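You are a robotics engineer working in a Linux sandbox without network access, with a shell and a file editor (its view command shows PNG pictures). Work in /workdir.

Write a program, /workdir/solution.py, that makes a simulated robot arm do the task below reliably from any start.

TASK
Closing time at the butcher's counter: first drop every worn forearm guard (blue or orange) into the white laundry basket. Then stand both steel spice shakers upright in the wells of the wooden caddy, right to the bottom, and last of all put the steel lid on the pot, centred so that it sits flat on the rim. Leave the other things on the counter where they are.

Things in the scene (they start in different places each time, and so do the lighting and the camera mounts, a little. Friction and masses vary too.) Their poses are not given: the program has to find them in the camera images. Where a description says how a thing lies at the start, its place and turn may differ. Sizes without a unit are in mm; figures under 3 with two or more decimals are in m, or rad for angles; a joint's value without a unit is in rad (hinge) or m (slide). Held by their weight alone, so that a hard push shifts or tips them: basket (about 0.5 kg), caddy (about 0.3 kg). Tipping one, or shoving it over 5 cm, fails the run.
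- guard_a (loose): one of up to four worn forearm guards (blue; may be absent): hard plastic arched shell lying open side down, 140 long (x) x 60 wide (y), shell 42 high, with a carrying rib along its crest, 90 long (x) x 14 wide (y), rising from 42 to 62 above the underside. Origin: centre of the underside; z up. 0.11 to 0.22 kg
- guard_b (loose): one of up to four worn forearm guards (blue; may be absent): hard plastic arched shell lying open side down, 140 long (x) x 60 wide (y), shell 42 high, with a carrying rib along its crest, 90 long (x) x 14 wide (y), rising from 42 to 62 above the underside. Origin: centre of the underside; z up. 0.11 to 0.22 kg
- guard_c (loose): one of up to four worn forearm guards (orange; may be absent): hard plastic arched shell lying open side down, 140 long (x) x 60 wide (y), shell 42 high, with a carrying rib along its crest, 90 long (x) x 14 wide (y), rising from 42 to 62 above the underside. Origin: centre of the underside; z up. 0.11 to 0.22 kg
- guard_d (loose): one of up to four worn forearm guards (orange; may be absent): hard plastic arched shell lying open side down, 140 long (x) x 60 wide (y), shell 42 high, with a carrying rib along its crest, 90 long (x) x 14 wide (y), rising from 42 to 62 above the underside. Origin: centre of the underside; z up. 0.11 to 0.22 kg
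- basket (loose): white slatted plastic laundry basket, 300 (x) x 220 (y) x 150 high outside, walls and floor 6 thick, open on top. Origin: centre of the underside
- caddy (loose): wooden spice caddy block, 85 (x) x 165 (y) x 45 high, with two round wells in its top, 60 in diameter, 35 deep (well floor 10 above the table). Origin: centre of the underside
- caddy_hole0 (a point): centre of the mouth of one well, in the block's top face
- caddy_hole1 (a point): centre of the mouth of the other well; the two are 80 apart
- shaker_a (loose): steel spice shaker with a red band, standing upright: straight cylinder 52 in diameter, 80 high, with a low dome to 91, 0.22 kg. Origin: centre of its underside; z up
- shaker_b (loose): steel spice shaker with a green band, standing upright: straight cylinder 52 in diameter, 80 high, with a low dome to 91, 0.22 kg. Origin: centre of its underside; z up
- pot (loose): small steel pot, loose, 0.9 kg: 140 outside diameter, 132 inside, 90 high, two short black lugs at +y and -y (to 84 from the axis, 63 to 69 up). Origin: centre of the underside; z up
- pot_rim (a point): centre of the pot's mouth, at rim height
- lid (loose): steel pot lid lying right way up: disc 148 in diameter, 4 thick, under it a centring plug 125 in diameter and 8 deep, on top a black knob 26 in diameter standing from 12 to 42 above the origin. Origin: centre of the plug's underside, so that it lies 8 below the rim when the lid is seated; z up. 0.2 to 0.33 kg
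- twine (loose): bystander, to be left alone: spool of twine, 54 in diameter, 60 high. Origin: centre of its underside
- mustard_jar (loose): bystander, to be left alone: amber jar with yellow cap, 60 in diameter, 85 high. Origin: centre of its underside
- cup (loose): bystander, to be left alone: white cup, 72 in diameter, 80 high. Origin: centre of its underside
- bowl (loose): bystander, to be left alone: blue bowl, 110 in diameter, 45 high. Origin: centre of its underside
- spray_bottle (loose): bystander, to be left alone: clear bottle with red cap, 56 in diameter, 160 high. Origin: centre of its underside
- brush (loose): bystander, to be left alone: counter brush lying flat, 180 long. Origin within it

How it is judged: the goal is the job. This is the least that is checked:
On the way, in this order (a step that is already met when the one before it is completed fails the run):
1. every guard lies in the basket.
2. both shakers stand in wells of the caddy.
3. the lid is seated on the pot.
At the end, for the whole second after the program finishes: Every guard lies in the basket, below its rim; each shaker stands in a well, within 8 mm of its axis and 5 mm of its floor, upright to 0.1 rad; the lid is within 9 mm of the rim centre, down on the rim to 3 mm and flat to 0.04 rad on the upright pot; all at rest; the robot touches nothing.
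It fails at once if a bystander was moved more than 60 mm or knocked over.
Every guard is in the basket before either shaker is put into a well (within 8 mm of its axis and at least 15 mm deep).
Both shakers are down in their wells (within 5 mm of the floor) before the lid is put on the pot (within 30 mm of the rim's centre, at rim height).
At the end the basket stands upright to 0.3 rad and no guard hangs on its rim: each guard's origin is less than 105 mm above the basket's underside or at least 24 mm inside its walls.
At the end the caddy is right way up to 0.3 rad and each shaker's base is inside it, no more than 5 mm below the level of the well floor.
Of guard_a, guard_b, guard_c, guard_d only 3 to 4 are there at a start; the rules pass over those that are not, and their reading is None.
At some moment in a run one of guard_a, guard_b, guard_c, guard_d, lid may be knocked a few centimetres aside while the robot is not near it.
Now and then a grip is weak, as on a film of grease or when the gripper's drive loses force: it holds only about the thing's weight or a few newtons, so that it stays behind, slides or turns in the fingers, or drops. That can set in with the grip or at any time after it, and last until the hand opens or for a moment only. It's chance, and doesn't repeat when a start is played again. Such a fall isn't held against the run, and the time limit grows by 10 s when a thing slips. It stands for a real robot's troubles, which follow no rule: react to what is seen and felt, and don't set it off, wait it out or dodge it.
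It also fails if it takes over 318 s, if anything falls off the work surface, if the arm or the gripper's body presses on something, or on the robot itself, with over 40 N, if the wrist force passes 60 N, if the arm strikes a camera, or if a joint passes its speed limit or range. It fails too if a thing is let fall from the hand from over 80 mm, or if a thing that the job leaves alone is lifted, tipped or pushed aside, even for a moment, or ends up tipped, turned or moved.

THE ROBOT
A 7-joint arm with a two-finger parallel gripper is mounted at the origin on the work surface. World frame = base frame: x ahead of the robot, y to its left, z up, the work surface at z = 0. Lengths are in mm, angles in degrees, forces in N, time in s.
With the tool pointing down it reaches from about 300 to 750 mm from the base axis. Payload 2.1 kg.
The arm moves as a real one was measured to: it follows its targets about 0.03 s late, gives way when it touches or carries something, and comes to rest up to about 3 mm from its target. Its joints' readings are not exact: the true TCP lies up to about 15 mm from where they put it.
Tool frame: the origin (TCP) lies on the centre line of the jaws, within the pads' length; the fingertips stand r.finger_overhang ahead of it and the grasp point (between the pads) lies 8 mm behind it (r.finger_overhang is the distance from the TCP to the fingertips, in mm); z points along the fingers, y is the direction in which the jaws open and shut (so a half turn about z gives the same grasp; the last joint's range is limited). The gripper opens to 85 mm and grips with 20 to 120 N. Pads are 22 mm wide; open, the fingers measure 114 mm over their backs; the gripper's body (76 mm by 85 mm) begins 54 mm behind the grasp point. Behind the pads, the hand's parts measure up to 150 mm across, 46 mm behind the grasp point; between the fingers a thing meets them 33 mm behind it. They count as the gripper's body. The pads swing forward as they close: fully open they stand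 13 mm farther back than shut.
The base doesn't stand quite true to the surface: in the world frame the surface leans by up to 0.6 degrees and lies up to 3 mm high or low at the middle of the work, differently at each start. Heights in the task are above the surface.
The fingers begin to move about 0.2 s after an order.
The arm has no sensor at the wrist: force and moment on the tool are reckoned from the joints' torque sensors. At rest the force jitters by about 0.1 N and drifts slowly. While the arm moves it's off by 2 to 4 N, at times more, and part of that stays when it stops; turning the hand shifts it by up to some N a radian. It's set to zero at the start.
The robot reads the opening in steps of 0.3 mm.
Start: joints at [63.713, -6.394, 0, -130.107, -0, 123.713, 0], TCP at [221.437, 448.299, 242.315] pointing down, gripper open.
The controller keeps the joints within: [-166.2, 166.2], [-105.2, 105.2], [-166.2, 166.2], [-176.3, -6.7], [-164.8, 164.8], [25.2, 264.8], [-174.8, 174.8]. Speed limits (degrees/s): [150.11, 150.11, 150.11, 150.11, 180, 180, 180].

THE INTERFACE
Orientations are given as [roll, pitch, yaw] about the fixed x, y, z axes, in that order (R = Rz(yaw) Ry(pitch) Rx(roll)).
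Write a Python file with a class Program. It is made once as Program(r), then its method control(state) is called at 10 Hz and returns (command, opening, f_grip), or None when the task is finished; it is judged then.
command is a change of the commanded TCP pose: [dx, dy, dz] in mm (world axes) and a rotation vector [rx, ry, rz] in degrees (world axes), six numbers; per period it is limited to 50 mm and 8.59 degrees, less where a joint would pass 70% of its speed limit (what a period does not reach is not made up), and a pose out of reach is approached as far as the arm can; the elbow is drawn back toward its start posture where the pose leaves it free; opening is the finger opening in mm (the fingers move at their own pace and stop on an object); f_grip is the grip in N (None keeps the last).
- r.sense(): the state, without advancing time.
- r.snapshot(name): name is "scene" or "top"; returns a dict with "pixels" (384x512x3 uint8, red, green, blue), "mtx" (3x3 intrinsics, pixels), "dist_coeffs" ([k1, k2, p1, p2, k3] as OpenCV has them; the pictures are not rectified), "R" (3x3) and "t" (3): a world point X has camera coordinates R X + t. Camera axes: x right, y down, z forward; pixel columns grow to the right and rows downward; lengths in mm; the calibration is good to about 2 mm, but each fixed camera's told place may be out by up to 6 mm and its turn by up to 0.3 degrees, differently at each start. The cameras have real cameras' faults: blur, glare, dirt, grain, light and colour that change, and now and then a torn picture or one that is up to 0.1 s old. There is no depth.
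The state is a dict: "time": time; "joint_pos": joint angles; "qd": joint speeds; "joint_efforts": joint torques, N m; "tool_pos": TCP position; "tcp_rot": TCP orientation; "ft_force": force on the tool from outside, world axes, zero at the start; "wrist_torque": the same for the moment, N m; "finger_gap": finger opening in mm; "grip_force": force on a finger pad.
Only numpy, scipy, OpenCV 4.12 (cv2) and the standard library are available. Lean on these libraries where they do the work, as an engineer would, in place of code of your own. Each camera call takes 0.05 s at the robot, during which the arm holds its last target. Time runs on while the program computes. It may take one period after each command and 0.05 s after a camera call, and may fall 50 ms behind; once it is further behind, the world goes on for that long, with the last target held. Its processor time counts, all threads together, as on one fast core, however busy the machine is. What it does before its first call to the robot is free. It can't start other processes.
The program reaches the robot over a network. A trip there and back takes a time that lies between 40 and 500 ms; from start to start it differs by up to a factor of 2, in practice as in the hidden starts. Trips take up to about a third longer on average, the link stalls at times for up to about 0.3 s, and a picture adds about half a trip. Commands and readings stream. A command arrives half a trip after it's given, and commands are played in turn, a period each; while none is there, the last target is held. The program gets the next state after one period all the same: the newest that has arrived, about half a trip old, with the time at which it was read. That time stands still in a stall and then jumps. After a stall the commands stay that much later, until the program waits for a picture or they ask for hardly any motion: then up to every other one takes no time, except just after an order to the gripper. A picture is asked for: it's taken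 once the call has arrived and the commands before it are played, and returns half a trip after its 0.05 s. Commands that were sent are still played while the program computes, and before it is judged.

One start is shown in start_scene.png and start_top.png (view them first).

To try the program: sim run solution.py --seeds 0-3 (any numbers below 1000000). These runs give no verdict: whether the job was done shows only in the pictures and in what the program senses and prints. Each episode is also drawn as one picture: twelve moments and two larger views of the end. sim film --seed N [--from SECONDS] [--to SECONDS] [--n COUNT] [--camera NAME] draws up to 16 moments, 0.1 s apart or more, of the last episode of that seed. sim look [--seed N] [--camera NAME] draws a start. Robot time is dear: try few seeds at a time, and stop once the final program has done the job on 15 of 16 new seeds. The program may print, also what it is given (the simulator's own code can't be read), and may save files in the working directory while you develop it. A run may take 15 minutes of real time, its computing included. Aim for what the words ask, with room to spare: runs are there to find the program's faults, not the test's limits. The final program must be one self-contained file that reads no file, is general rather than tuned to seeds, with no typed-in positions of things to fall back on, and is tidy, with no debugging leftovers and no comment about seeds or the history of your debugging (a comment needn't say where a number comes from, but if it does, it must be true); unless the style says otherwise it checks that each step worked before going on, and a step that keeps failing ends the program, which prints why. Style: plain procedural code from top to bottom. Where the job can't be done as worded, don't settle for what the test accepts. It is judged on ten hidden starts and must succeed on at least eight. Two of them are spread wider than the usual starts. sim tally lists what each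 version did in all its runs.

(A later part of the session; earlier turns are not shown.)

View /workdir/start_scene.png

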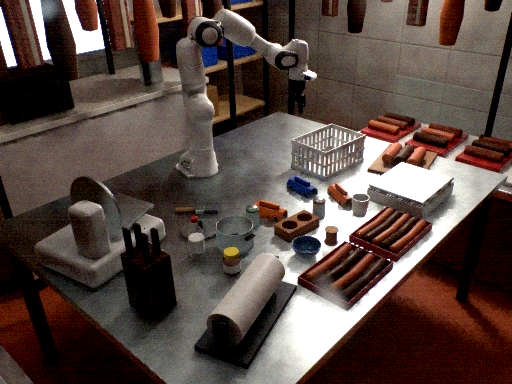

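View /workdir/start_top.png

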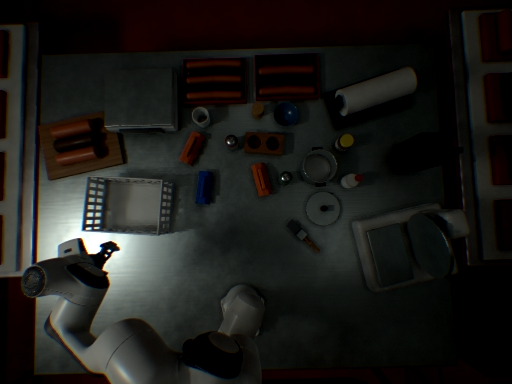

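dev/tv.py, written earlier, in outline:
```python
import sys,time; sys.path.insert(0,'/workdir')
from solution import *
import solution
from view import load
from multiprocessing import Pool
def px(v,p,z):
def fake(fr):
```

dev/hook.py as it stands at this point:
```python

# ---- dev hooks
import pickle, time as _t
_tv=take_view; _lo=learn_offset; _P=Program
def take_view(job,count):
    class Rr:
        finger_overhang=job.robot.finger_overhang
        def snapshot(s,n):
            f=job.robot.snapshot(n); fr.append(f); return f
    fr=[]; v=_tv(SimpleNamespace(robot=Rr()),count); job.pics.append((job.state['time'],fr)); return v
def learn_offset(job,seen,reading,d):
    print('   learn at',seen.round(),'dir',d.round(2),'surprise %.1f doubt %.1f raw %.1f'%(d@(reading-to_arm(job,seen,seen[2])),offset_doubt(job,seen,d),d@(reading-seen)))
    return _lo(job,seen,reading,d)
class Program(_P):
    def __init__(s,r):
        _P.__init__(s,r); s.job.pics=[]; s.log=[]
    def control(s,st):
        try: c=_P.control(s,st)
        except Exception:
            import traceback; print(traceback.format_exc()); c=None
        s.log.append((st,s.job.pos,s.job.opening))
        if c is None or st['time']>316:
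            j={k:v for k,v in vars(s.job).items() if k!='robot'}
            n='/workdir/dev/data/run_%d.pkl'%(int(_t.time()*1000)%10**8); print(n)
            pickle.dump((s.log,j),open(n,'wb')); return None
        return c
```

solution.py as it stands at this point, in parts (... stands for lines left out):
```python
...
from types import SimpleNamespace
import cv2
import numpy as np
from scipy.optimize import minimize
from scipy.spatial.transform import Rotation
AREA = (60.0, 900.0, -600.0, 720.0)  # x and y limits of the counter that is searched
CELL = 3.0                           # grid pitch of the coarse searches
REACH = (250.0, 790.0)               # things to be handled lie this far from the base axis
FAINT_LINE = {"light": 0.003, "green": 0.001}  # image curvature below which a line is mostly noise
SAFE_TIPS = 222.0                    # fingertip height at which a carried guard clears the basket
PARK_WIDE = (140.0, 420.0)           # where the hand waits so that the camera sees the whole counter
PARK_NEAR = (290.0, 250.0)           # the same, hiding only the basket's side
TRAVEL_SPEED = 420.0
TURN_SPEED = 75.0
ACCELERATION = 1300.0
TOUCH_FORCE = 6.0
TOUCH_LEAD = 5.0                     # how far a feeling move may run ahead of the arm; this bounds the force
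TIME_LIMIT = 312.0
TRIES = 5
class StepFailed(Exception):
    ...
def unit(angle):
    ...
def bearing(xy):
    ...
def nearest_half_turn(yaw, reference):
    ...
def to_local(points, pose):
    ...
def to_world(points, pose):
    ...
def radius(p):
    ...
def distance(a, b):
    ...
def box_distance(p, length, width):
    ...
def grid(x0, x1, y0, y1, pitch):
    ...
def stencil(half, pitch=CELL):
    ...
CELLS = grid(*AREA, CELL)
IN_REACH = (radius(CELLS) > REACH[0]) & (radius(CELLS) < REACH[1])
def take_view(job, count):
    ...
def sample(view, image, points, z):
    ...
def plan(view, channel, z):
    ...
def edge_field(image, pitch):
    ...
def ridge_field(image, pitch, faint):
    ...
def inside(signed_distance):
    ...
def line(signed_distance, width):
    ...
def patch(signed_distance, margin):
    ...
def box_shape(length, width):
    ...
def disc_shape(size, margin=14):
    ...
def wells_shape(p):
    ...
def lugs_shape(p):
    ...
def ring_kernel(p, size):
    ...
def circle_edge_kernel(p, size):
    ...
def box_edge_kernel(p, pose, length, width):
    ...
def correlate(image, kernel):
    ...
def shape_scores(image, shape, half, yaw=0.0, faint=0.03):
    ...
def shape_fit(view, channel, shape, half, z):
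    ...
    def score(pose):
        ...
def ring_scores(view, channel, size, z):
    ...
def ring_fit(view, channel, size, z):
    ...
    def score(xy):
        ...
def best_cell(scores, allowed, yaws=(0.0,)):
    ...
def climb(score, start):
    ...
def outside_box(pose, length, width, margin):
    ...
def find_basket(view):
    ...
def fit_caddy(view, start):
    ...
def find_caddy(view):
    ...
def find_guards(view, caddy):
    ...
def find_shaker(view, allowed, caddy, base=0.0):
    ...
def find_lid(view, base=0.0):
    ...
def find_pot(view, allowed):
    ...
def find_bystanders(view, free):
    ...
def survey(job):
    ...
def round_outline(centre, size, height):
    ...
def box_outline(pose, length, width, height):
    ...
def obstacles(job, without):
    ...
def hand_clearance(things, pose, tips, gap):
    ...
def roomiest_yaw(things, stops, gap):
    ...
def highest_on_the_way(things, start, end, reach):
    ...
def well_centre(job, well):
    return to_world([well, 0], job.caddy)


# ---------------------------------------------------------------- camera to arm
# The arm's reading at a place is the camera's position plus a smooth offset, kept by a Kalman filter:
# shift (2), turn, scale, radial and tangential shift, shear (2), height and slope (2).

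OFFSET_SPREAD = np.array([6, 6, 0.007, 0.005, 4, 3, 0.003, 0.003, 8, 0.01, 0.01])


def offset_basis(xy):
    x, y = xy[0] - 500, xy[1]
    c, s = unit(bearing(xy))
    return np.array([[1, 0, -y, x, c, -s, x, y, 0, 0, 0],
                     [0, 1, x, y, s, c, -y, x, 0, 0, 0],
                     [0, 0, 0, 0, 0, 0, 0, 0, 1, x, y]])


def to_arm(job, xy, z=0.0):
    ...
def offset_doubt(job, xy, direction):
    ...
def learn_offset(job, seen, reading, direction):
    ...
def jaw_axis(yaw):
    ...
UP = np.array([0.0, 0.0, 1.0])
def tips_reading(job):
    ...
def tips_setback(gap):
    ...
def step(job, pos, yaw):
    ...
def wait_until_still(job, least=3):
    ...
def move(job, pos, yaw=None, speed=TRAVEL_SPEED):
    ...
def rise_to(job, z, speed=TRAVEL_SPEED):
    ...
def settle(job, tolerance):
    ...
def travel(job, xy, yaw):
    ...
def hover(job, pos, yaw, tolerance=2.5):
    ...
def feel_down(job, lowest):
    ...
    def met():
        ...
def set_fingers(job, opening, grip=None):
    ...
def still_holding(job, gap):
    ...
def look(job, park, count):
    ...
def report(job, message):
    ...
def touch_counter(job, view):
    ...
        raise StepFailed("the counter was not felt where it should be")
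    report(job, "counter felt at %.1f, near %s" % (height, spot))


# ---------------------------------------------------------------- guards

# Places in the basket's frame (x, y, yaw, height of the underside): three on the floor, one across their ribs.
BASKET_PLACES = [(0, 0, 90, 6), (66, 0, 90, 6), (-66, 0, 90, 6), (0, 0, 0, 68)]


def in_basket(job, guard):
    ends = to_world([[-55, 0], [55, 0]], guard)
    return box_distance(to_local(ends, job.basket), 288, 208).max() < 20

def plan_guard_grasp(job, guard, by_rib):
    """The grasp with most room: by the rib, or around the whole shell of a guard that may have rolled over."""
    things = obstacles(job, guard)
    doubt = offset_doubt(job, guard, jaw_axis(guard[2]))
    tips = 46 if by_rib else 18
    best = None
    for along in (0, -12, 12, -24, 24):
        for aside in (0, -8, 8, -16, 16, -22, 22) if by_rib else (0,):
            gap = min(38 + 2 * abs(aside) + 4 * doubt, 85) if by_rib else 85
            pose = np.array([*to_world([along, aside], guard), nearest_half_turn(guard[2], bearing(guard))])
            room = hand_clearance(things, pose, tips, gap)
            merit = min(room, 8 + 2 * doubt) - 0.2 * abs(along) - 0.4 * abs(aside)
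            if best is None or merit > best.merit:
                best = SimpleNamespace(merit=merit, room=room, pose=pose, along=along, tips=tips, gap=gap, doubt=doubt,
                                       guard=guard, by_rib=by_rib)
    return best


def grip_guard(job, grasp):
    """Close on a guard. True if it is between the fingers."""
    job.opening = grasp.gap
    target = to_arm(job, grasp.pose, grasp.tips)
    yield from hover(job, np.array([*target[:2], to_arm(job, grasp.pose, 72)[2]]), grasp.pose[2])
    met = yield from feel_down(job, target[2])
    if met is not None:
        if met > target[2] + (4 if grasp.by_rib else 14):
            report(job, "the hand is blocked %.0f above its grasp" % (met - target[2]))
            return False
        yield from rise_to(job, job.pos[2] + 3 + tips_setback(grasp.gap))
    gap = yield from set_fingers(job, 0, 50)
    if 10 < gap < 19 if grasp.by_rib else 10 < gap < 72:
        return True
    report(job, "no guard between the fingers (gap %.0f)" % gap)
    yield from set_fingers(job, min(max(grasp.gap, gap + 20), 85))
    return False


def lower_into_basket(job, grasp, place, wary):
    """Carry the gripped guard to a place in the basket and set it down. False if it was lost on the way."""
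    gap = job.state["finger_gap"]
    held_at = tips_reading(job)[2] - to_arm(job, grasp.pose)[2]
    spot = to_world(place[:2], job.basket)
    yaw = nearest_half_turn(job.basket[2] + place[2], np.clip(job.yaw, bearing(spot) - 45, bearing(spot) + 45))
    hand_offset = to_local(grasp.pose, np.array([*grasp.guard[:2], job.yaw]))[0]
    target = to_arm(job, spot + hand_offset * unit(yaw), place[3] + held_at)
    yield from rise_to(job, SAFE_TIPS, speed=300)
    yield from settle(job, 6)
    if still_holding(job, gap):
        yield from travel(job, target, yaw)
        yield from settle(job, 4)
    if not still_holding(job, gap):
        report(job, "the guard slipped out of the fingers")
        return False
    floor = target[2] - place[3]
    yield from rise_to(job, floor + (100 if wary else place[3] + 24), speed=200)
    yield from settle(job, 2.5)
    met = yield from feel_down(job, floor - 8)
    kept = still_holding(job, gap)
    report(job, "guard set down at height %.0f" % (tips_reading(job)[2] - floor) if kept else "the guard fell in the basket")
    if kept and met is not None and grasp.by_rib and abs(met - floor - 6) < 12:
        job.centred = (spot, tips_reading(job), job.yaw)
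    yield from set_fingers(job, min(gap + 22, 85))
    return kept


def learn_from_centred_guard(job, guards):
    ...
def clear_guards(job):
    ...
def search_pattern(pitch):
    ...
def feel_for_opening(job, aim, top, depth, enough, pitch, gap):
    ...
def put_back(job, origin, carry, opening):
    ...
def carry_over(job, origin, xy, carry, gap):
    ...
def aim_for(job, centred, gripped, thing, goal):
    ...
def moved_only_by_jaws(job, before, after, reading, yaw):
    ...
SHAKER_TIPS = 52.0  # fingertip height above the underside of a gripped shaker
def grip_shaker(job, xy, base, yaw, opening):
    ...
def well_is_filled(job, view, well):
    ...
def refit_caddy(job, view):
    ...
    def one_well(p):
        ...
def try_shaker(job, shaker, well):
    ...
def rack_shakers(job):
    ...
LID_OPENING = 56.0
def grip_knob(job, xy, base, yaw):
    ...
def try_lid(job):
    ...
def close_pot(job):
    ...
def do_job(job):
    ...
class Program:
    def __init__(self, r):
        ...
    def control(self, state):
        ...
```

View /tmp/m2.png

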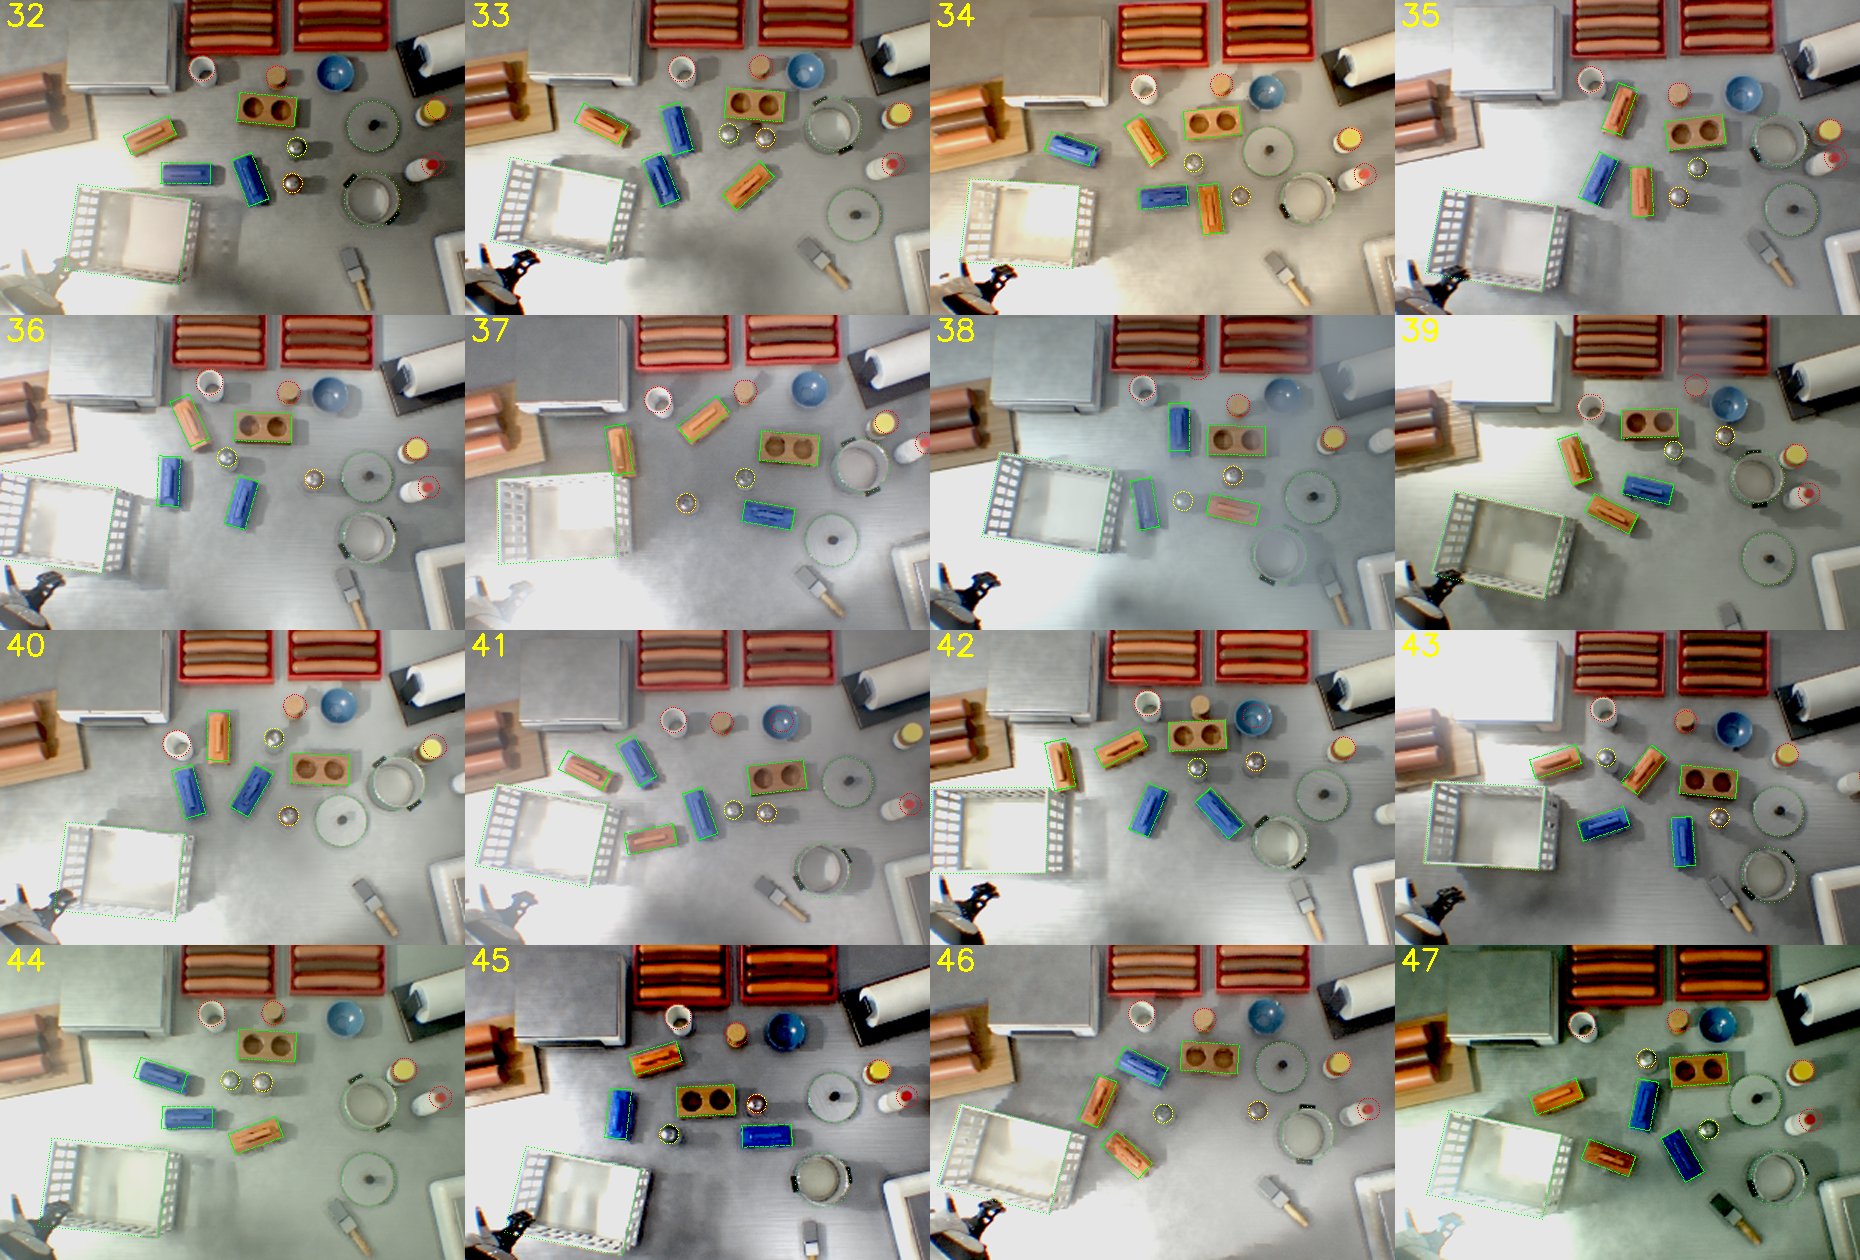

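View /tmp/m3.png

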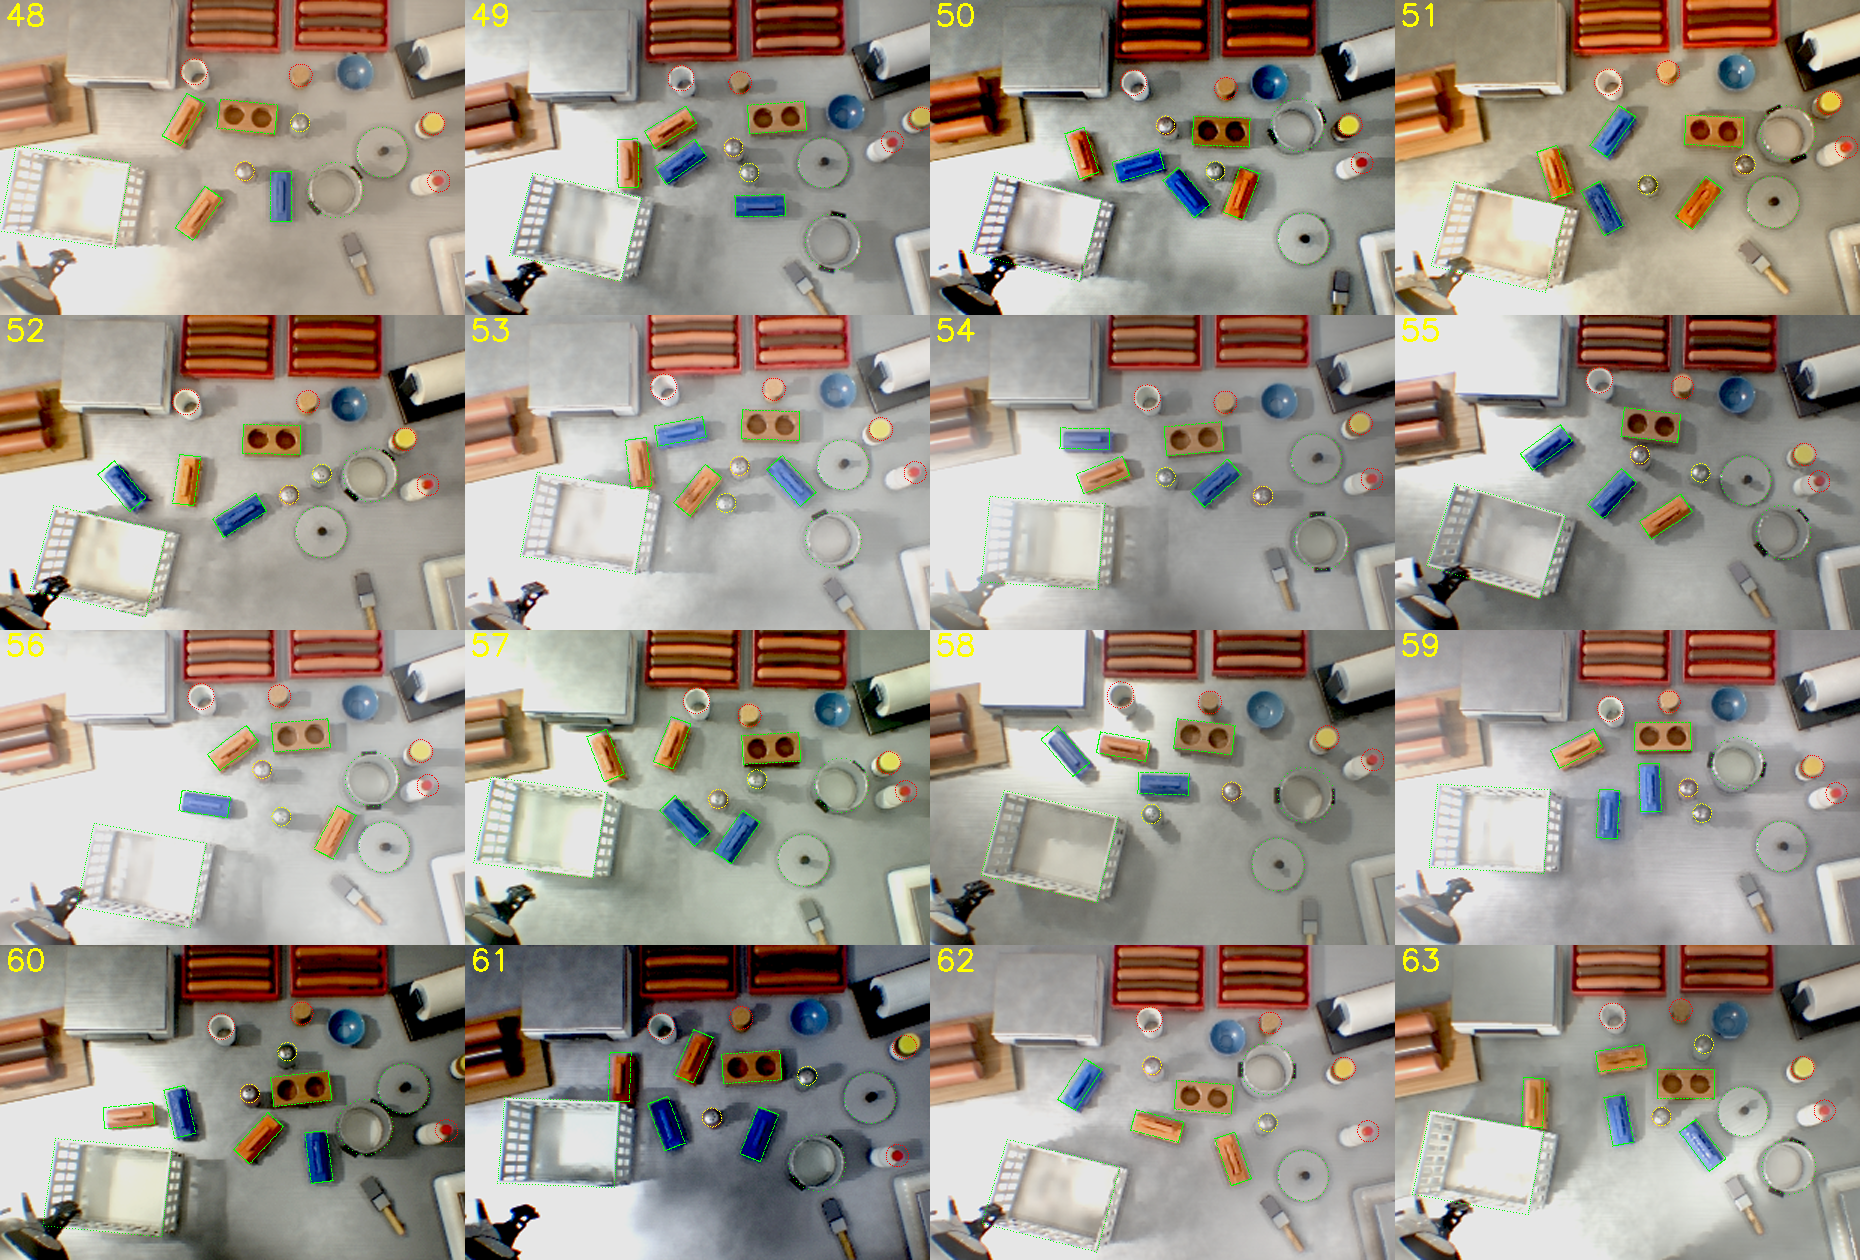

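```bash
cd /workdir/dev; cat > z.py <<'E'
from tv import *
ims=[]
for i in (37,38,39,24):
    j=fake(load(i)['top']); v=survey(j)
    a=v['pixels']/255.; a=a[70:280,70:380,::-1]; lo=np.percentile(a,2); a=(np.clip((a-lo)/(np.percentile(a,93)-lo),0,1)**.8*250).astype('uint8')
    im=cv2.resize(a,None,fx=3,fy=3,interpolation=cv2.INTER_CUBIC)
    for k,(o,h) in enumerate(obstacles(j,[0,0])):
        for u in (px(v,o,h)-[70,70]+.5)*3-.5: cv2.circle(im,tuple(np.round(u).astype(int)),1,(0,0,255),-1)
    ims.append(im)
cv2.imwrite('/tmp/a.png',np.vstack([np.hstack(ims[:2]),np.hstack(ims[2:])]))
E
python3 z.py; cd ..; cat > dev/go.sh <<'E'
cd /workdir; cat solution.py dev/hook.py $2 > dev/dbg.py; sim run dev/dbg.py --seeds $1 --film
E
time bash dev/go.sh 3
```

View /tmp/a.png

```text
seed 3: stopped at 124.97 s: the force at the wrist passed 60 N (124.97 s, 5.33 s of it while the program computed)
  peaks (forces smoothed over 0.04 s; joint_speed as a share of its limit): {'wrist_N': 60.19, 'joint_speed': 0.67}
  printed:
       learn at [405.  90.   0.] dir [0. 0. 1.] surprise 2.3 doubt 8.1 raw 2.3
     13.2 s  counter felt at 2.3, near [405.  90.]
     21.7 s  no guard between the fingers (gap 26)
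     37.1 s  no guard between the fingers (gap 26)
     62.6 s  guard set down at height 6
       learn at [ 418. -113.    0.] dir [0.96 0.27 0.  ] surprise 7.5 doubt 7.1 raw 7.5
    104.3 s  guard set down at height 9
       learn at [381. 410.   0.] dir [0.16 0.99 0.  ] surprise 19.7 doubt 6.5 raw 23.6
seed 3 drawn, picture: /workdir/pics/film_66_3.png
1 run

real	1m28.911s
user	0m0.020s
sys	0m0.011s
```

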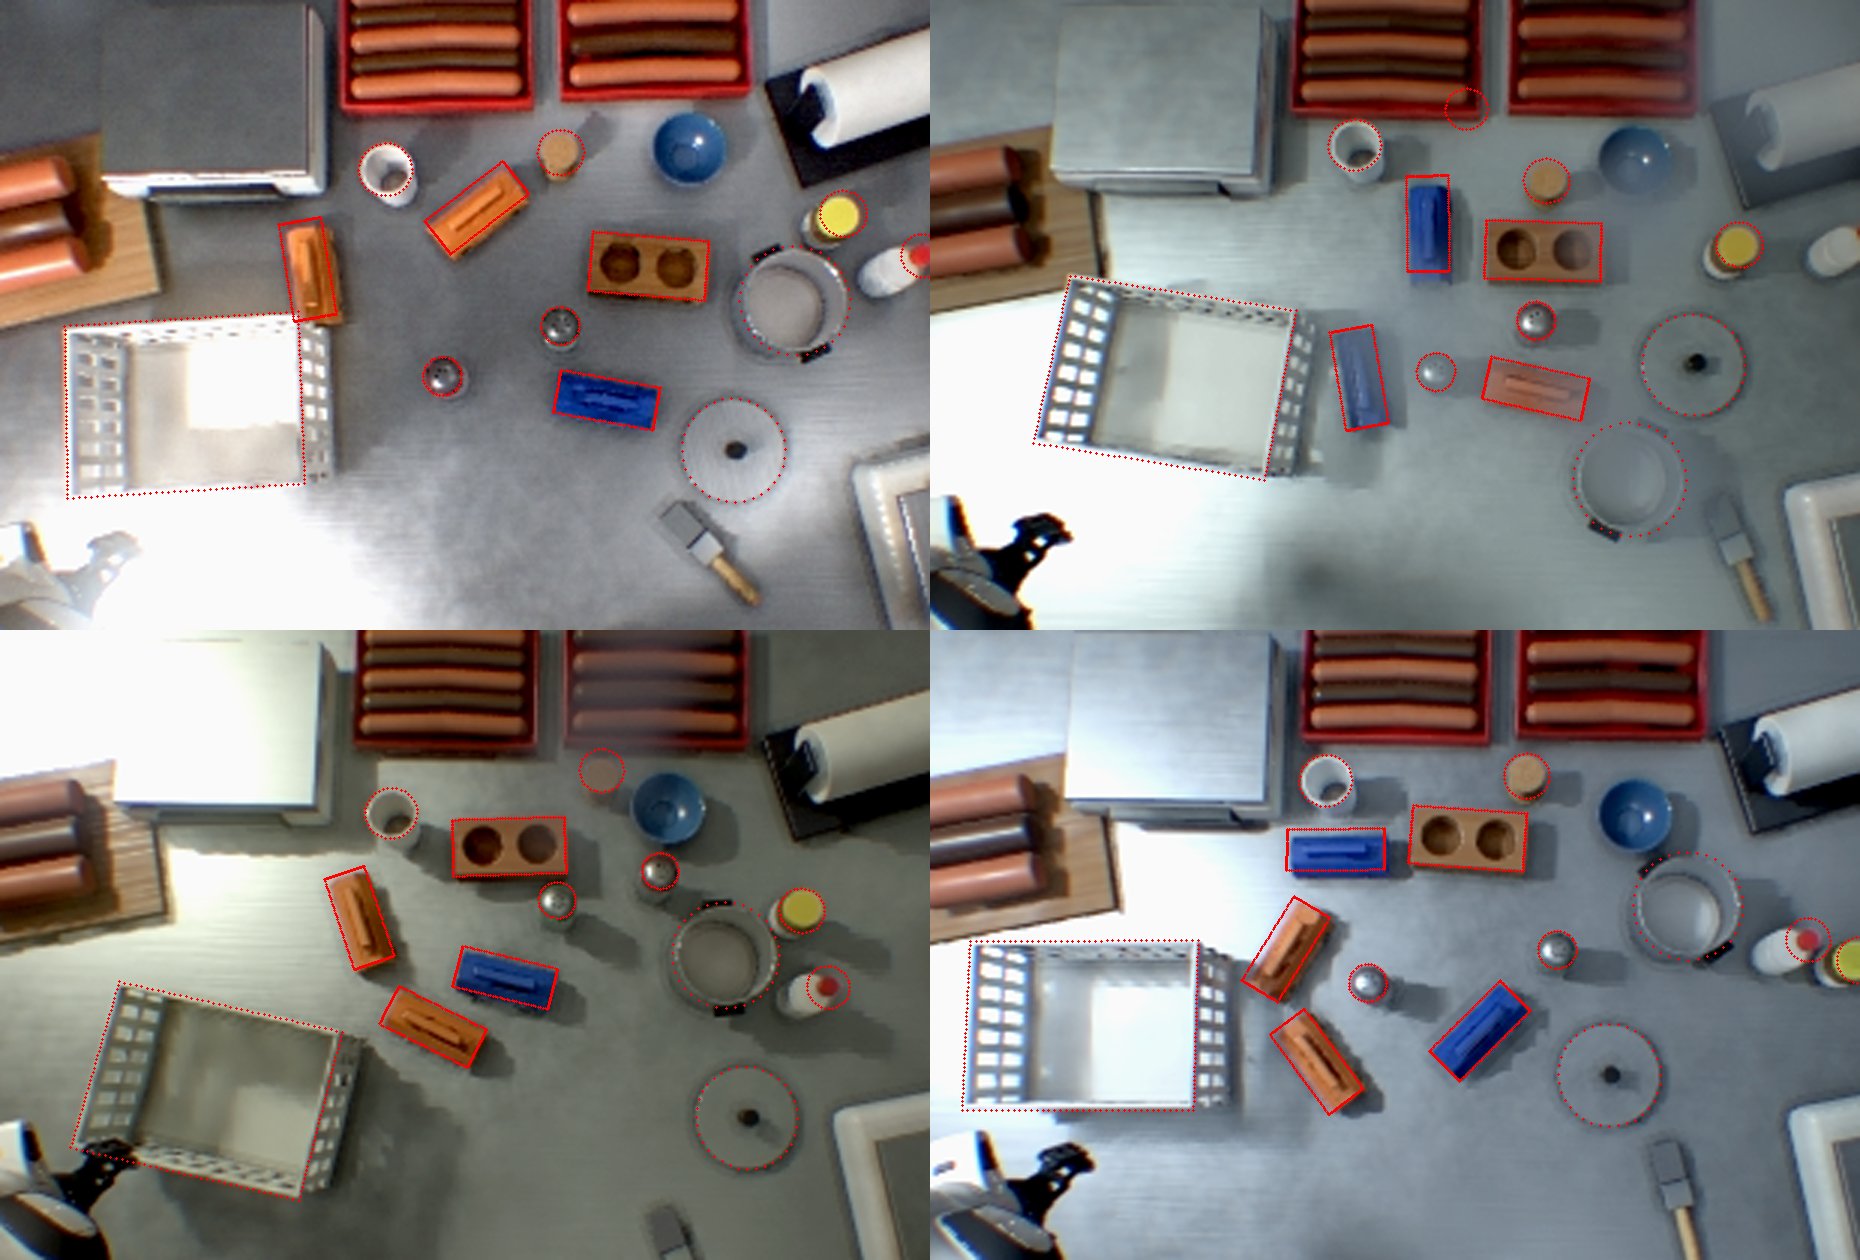

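View /workdir/pics/film_66_3.png

```bash
cd /workdir; sim film --seed 3 --from 17 --to 23 --n 6; sim film --seed 3 --from 120 --to 125 --n 6; ls dev/data | grep run
```

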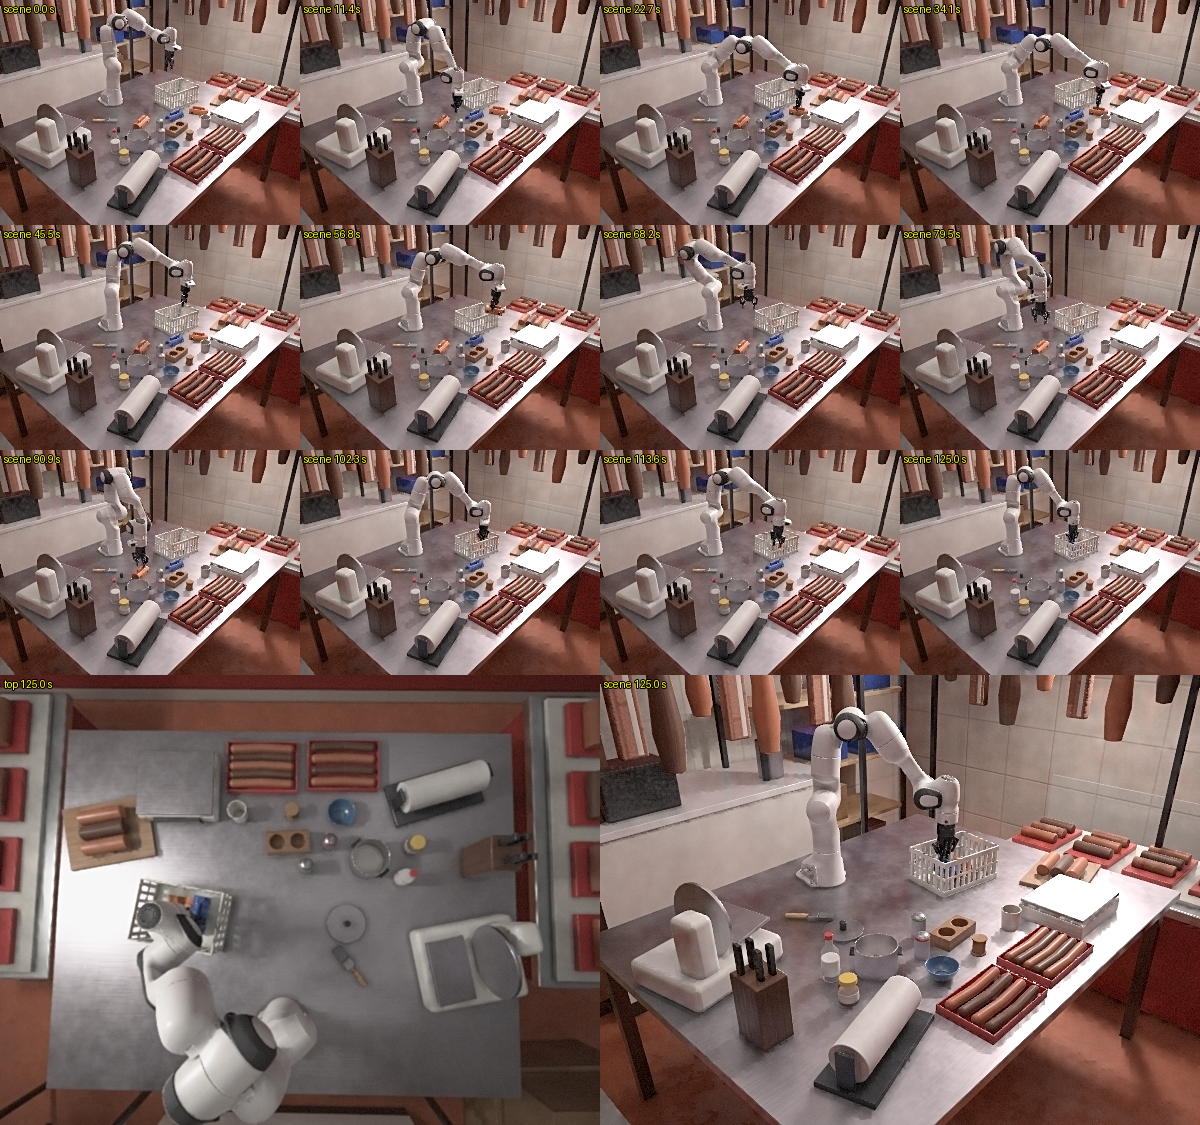

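```text
picture: /workdir/pics/part_0_3.png
picture: /workdir/pics/part_1_3.png
```

View /workdir/pics/part_0_3.png

View /workdir/pics/part_1_3.png

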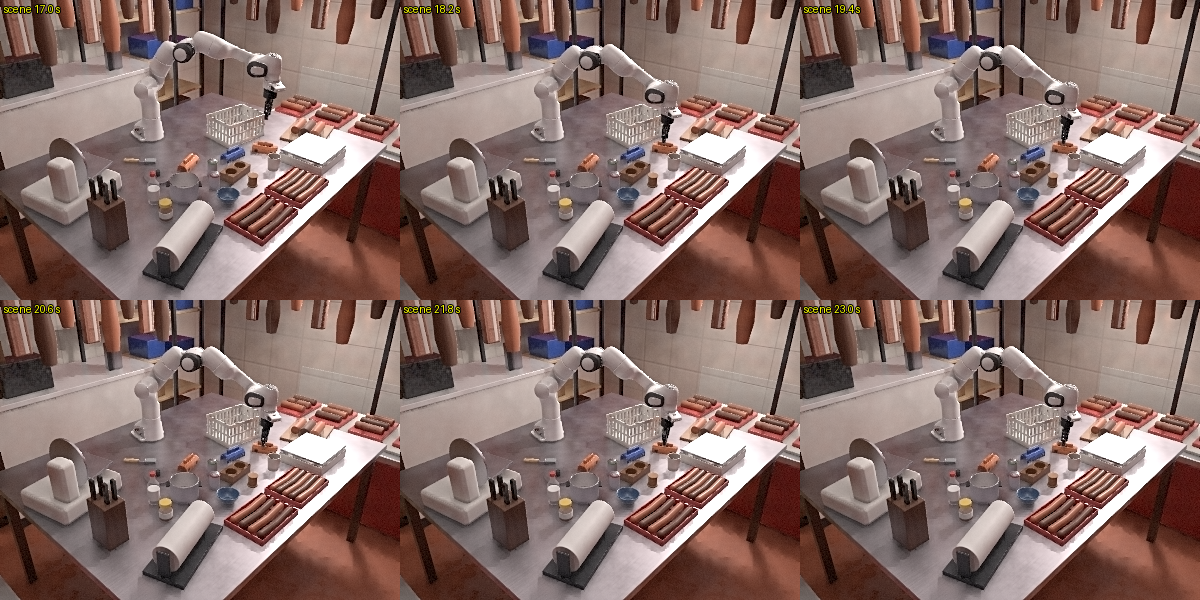

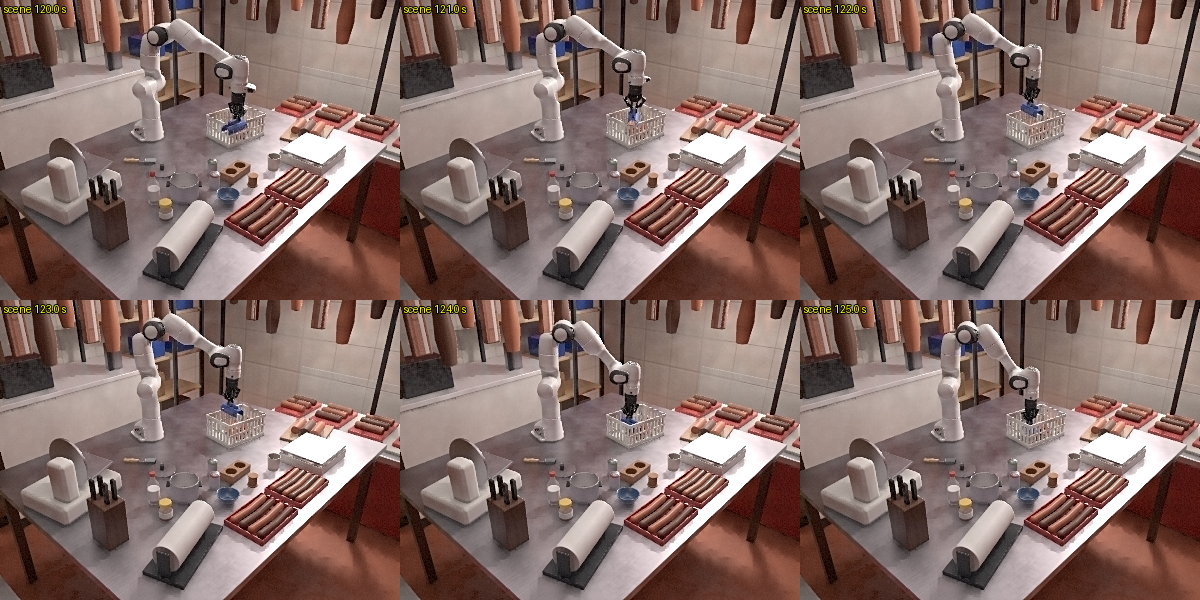

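```bash
cd /workdir; cat > dev/ed.py <<'E'
P='/workdir/solution.py'
class Ed:
    def __enter__(s): s.t=open(P).read(); return s
    def __exit__(s,a,b,c):
        if a is None: open(P,'w').write(s.t)
    def rep(s,a,b):
        assert s.t.count(a)==1,(s.t.count(a),a); s.t=s.t.replace(a,b)
    def cut(s,a,b,new):
        i=s.t.index(a); j=s.t.index(b,i); s.t=s.t[:i]+new+s.t[j:]
E
cd dev; python3 - <<'E'
from ed import Ed
with Ed() as e:
    e.cut('def grip_guard','def lower_into_basket','''def close_on_rib(job, grasp):
    """Close, a little higher or lower if the first height was wrong. True if the rib is between the fingers."""
    gap = yield from set_fingers(job, 0, 50)
    if not 10 < gap < 19:
        yield from set_fingers(job, grasp.gap)
        if gap > 10:
            yield from rise_to(job, job.pos[2] + 7)
        else:
            yield from feel_down(job, job.pos[2] - 7)
        gap = yield from set_fingers(job, 0)
    if not 10 < gap < 19:
        return False
    if offset_doubt(job, grasp.pose, UP) > 2:
        yield from set_fingers(job, 21)
        shell = yield from feel_down(job, job.pos[2] - 22)
        if shell is None:
            return False
        learn_offset(job, np.append(grasp.pose[:2], SHELL_SHOULDER), tips_reading(job) * [1, 1, 0] + shell * UP, UP)
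        yield from rise_to(job, job.pos[2] + 4)
        gap = yield from set_fingers(job, 0)
    return 10 < gap < 19


def grip_guard(job, grasp):
    """Close on a guard. True if it is between the fingers."""
    job.opening = grasp.gap
    target = to_arm(job, grasp.pose, grasp.tips)
    yield from hover(job, target + (70 - grasp.tips) * UP, grasp.pose[2])
    met = yield from feel_down(job, target[2])
    if met is not None:
        if met > target[2] + (4 if grasp.by_rib else 14):
            report(job, "the hand is blocked %.0f above its grasp" % (met - target[2]))
            return False
        yield from rise_to(job, job.pos[2] + 3 + tips_setback(grasp.gap))
    if grasp.by_rib:
        held = yield from close_on_rib(job, grasp)
    else:
        held = 10 < (yield from set_fingers(job, 0, 50)) < 72
    if not held:
        report(job, "no guard between the fingers (gap %.0f)" % job.state["finger_gap"])
        yield from set_fingers(job, grasp.gap)
    return held


''')
    e.rep("tips = 46 if by_rib","tips = 48 if by_rib")
    e.rep("BASKET_PLACES = [","SHELL_SHOULDER = 41.0  # height of the shell where the fingertips meet it beside the rib\nBASKET_PLACES = [")
    e.rep("(100 if wary else place[3] + 24)","(105 if wary else 80 if place[:3] != (0, 0, 90) else 24)")
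    e.rep("grasp.by_rib and abs(met - floor - 6) < 12","grasp.by_rib and place == BASKET_PLACES[0] and not wary")
    e.rep("8, 0.01, 0.01])","8, 0.008, 0.008, 0.012])")
    e.rep("0, 0, 0],\n                     [0, 1, x, y, s, c, -y, x, 0, 0, 0],\n                     [0, 0, 0, 0, 0, 0, 0, 0, 1, x, y]]","0, 0, 0, 0],\n                     [0, 1, x, y, s, c, -y, x, 0, 0, 0, 0],\n                     [0, 0, 0, 0, 0, 0, 0, 0, 1, x, y, np.hypot(xy[0], xy[1]) - 500]]")
E
python3 - <<'E'
s=open('/workdir/dev/hook.py').read()
s=s.replace("s.log=[]","s.log=[]; s.n='/workdir/dev/data/run_%d.pkl'%(int(_t.time()*1000)%10**8); print(s.n); s.k=0; s.kp=0")
s=s[:s.index("        s.log.append")]+'''        g=s.steps; names=[]
        while g is not None and hasattr(g,'gi_code'): names.append(g.gi_code.co_name); g=g.gi_yieldfrom
        s.log.append((st,s.job.pos,s.job.opening,names[1:-1]))
        if c is None or len(s.log)>=5:
            j={k:v for k,v in vars(s.job).items() if k not in('robot','pics')} if c is None or len(s.job.pics)>s.kp else None
            with open(s.n,'ab') as f: pickle.dump((s.log,s.job.pics[s.kp:],j),f)
            s.log=[]; s.kp=len(s.job.pics)
        return c
'''
open('/workdir/dev/hook.py','w').write(s)
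E
cat > rl.py <<'E'
import pickle,sys,glob,os,numpy as np
np.set_printoptions(precision=1,suppress=True,linewidth=200)
def rd(n=None):
    n=max(glob.glob('/workdir/dev/data/run_*'),key=os.path.getmtime) if n in (None,'-') else '/workdir/dev/data/run_%s.pkl'%n
    L=[];P=[];J=[]
    with open(n,'rb') as f:
        while True:
            try: l,p,j=pickle.load(f)
            except EOFError: break
            L+=l;P+=p
            if j: J.append(j)
    return L,P,J
if __name__=='__main__':
    L,P,J=rd(sys.argv[1]); a,b=map(float,sys.argv[2:4]); last=None
    for st,pos,op,n in L:
        if a<=st['time']<=b and (n!=last or len(sys.argv)>4):
            tip=st['tool_pos']-[0,0,11]; print('%.1f'%st['time'],tip,tip-pos,'F',st['ft_force'],'gap %.1f %.0f'%(st['finger_gap'],st['grip_force']),'/'.join(n[-3:]))
        last=n
E
cd ..; time bash dev/go.sh 3; python3 dev/rl.py - 0 75
```

```text
seed 3: ran (303.68 s, 6.41 s of it while the program computed)
  peaks (forces smoothed over 0.04 s; joint_speed as a share of its limit): {'wrist_N': 14.22, 'joint_speed': 0.64}
  printed:
    /workdir/dev/data/run_22232883.pkl
       learn at [405.  90.   0.] dir [0. 0. 1.] surprise 2.3 doubt 8.1 raw 2.3
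     13.3 s  counter felt at 2.3, near [405.  90.]
       learn at [633. 316.  41.] dir [0. 0. 1.] surprise 7.6 doubt 4.5 raw 9.8
       learn at [636. 311.   0.] dir [-0.4   0.91  0.  ] surprise 6.0 doubt 7.1 raw 6.0
     40.7 s  the guard slipped out of the fingers
     66.2 s  guard set down at height 5
       learn at [ 424. -111.   41.] dir [0. 0. 1.] surprise 1.1 doubt 2.2 raw 3.4
    100.0 s  guard set down at height 5
    128.2 s  guard set down at height 6
    130.7 s  all guards are in the basket
       learn at [ 660. -168.    0.] dir [-0.71  0.7   0.  ] surprise -6.2 doubt 5.2 raw -2.1
    160.0 s  the shaker slipped out of the fingers
       learn at [ 660. -167.    0.] dir [-0.72  0.7   0.  ] surprise -0.3 doubt 1.4 raw -1.9
    198.1 s  try 1 sinks 35.0 of 35
    201.5 s  a shaker stands in its well
       learn at [571. -83.   0.] dir [-0.92  0.4   0.  ] surprise -0.5 doubt 2.4 raw -3.9
    238.2 s  try 1 sinks 34.6 of 35
    241.4 s  a shaker stands in its well
       learn at [ 354. -245.    0.] dir [0.57 0.82 0.  ] surprise 0.8 doubt 4.2 raw 5.8
    276.4 s  rim felt 1.3 from where it was expected
    279.3 s  try 1 sinks 0.4 of 8
    281.3 s  try 2 sinks 0.1 of 8
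    297.5 s  try 3 sinks 0.2 of 8
    301.4 s  the lid is seated, [4.  2.5] off the pot's centre
    301.4 s  done
seed 3 drawn, picture: /workdir/pics/film_67_3.png
1 run
0.0 [221.2 447.5 230.7] [5.4 1.8 0.6] F [0. 0. 0.] gap 85.4 0 move
0.5 [154.  425.6 224.4] [11.4  8.8  2.4] F [ 1.   0.4 -1.3] gap 85.1 0 hover/travel/move
6.3 [397.   98.6 221.9] [-8.   8.6 -0.1] F [-1.  -1.2 -2.7] gap 0.0 0 hover/settle/wait_until_still
9.3 [404.7  90.  222.7] [-0.3 -0.   4.7] F [-0.7 -2.3 -2. ] gap 0.0 0 hover/rise_to/move
10.4 [403.5  89.7  36.4] [-1.5 -0.3 12.4] F [-1.9 -1.7 -0.6] gap 0.0 0 hover/settle/wait_until_still
10.9 [405.4  90.3  23.8] [0.4 0.3 1.8] F [-0.2 -2.  -0.7] gap 0.0 0 touch_counter/feel_down
12.9 [404.2  90.2   2.2] [-0.8  0.2  2.5] F [-9.8 -4.1 31.9] gap 0.0 19 touch_counter/feel_down/wait_until_still
13.2 [404.2  90.2   2.3] [-0.8  0.2  1.2] F [-3.5 -2.7  6.8] gap 0.0 5 feel_down/rise_to/move
13.3 [404.2  90.2   2.3] [-0.8  0.2 -5.6] F [-3.5 -2.8  6.6] gap 0.0 5 travel/rise_to/move
14.3 [406.   91.2 200.8] [ -0.4  -0.2 -21.2] F [ 0.3 -1.5 -3. ] gap 66.4 0 hover/travel/move
16.4 [620.1 304.8 221. ] [-12.6 -11.2  -1. ] F [-1.4 -3.  -1.3] gap 66.4 0 hover/settle/wait_until_still
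16.9 [633.5 316.1 221.5] [0.8 0.1 3.2] F [-2.4 -1.5 -2.6] gap 66.4 0 hover/rise_to/move
17.9 [632.1 315.5 107.1] [-0.6 -0.5 35. ] F [-0.2 -1.2 -0.1] gap 66.4 0 hover/settle/wait_until_still
18.5 [633.4 316.1  71.9] [0.7 0.1 1.7] F [ 1.8 -3.7 -2.1] gap 66.4 0 clear_guards/grip_guard/feel_down
20.5 [632.7 315.8  50.7] [ 0.  -0.2  0.6] F [ 0.3 -1.9 -1.7] gap 66.4 0 grip_guard/feel_down/wait_until_still
20.8 [632.8 315.8  50.6] [ 0.1 -0.1  0.5] F [ 0.3 -1.8 -1.3] gap 66.4 0 close_on_rib/set_fingers/wait_until_still
22.4 [633.  316.6  51.2] [0.3 0.6 3.1] F [ 0.4 -1.3  0.8] gap 21.0 1 grip_guard/close_on_rib/feel_down
22.8 [632.9 316.6  50.8] [0.2 0.6 5.9] F [-0.8 -1.7  7.3] gap 21.0 4 close_on_rib/feel_down/wait_until_still
22.9 [632.9 316.6  50.8] [0.2 0.6 3.5] F [-1.1 -1.5  8.8] gap 21.0 5 feel_down/rise_to/move
23.1 [632.9 316.6  50.8] [ 0.2  0.6 -0.9] F [-1.1 -1.4  8.7] gap 21.0 5 close_on_rib/rise_to/move
23.3 [633.  316.6  51.1] [ 0.3  0.7 -2.6] F [ 0.1 -1.5  2.7] gap 21.0 2 close_on_rib/set_fingers/wait_until_still
24.1 [633.3 316.1  53.7] [ 0.6  0.2 -0. ] F [-0.4 -1.3 -0.6] gap 12.6 53 clear_guards/set_fingers/wait_until_still
24.9 [633.2 316.1  53.6] [ 0.5  0.1 -3.5] F [-0.1 -1.7 -1.9] gap 66.4 0 travel/rise_to/move
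26.0 [633.5 316.1 209.8] [  2.   -0.1 -12.2] F [-0.5 -2.1 -1.6] gap 66.4 0 look/travel/move
29.1 [145.4 419.5 221.9] [ 4.1 -0.3 -0.1] F [ 1.2  0.7 -2.7] gap 66.4 0 hover/travel/move
33.5 [628.5 316.  221.4] [-4.7  0.2 -0.6] F [ 0.3 -2.1 -2. ] gap 44.0 0 hover/settle/wait_until_still
34.7 [633.7 316.3 221.2] [0.5 0.5 3.5] F [ 0.6 -0.4 -2.7] gap 44.0 0 hover/rise_to/move
35.6 [632.6 315.7  92.8] [-0.6 -0.1 13.7] F [ 0.3 -2.1  0. ] gap 44.0 0 hover/settle/wait_until_still
36.2 [633.8 316.3  78.9] [0.6 0.5 1.9] F [-0.8 -1.3 -2.5] gap 44.0 0 clear_guards/grip_guard/feel_down
38.1 [633.1 315.9  57.8] [-0.1  0.1  0.8] F [ 1.3 -2.3 -1.1] gap 44.0 0 grip_guard/feel_down/wait_until_still
38.5 [633.2 316.   57. ] [0.  0.2 0. ] F [ 0.4 -4.1 -0.7] gap 44.0 0 close_on_rib/set_fingers/wait_until_still
39.2 [633.2 316.1  57.2] [-0.   0.3 -3.8] F [ 0.7 -1.7  0.6] gap 12.6 52 lower_into_basket/rise_to/move
40.2 [633.7 316.4 211.5] [  0.5   0.6 -10.5] F [ 0.1 -1.7 -0.5] gap 0.0 0 lower_into_basket/settle/wait_until_still
40.7 [633.2 316.1 221.8] [ 1.3  0.1 -0.2] F [-0.8 -1.3 -1.5] gap 0.0 0 look/travel/move
43.8 [146.2 419.3 221.9] [ 5.  -0.4 -0.1] F [ 1.3 -1.2 -1.9] gap 0.0 0 hover/travel/move
48.3 [630.  316.1 221.4] [-3.1 -0.  -0.6] F [-0.1 -0.6 -1.4] gap 44.0 0 hover/settle/wait_until_still
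49.4 [633.6 316.6 221.2] [0.5 0.5 3.6] F [-0.2 -1.4 -0.7] gap 44.0 0 hover/rise_to/move
50.3 [632.5 316.   94.2] [-0.6 -0.2 15.1] F [-0.1 -2.2 -1.7] gap 44.0 0 hover/settle/wait_until_still
50.8 [633.7 316.6  78.9] [0.6 0.5 1.9] F [ 0.2 -0.9 -2. ] gap 44.0 0 clear_guards/grip_guard/feel_down
52.2 [633.  316.2  61.2] [-0.1  0.1  4.2] F [ 1.  -1.1 -0.8] gap 44.0 0 grip_guard/feel_down/wait_until_still
52.6 [633.2 316.3  56.6] [ 0.   0.2 -0.4] F [-0.8 -0.6  0.6] gap 44.0 0 close_on_rib/set_fingers/wait_until_still
53.3 [633.2 316.4  57.1] [ 0.1  0.3 -3.9] F [ 0.7 -0.7 -1.6] gap 12.6 52 lower_into_basket/rise_to/move
54.3 [633.5 316.7 210.7] [  0.4   0.6 -11.3] F [ 0.4 -0.9 -2.5] gap 12.6 52 lower_into_basket/settle/wait_until_still
54.8 [633.  316.4 220.9] [ 2.2 -0.2 -1.1] F [-0.1 -1.6 -1.9] gap 12.6 52 lower_into_basket/travel/move
56.5 [377.3 368.7 221.3] [ 6.7 -0.7 -0.7] F [ 0.1 -2.  -3.3] gap 12.6 52 lower_into_basket/settle/wait_until_still
56.9 [370.9 369.3 221.2] [ 0.2 -0.1  5.2] F [ 1.7 -3.  -2.9] gap 12.6 52 lower_into_basket/rise_to/move
57.4 [369.4 368.6 181. ] [-1.3 -0.8 22.2] F [ 0.6 -3.1 -2.3] gap 12.6 52 lower_into_basket/settle/wait_until_still
58.0 [370.6 369.6 158.3] [-0.   0.2  1.6] F [ 0.9 -2.7 -3. ] gap 12.6 52 clear_guards/lower_into_basket/feel_down
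65.8 [370.6 369.2  58.5] [-0.1 -0.1  3.9] F [ 0.7 -3.1  4.1] gap 12.6 53 lower_into_basket/feel_down/wait_until_still
66.0 [370.6 369.2  58.4] [-0.1 -0.2  1.7] F [ 0.4 -3.8  6.5] gap 12.6 53 feel_down/rise_to/move
66.2 [370.6 369.2  58.4] [-0.1 -0.2 -0.4] F [ 0.2 -3.8  6.6] gap 12.6 53 lower_into_basket/set_fingers/wait_until_still
66.9 [370.6 369.4  58.6] [-0.  -0.  -6.4] F [ 0.5 -1.6 -1. ] gap 34.7 0 travel/rise_to/move
67.7 [371.  369.5 183.1] [  6.   -1.1 -38.9] F [-0.2 -0.6  1.3] gap 34.7 0 look/travel/move
68.7 [208.4 406.5 221.7] [ 67.1 -11.1  -0.3] F [ 2.  -2.3 -2.1] gap 34.7 0 hover/travel/move
72.5 [414.2 -90.6 221.6] [-8.3 15.6 -0.4] F [-2.2 -1.5 -1.6] gap 66.6 0 hover/settle/wait_until_still

real	3m39.548s
user	0m0.027s
sys	0m0.004s
```

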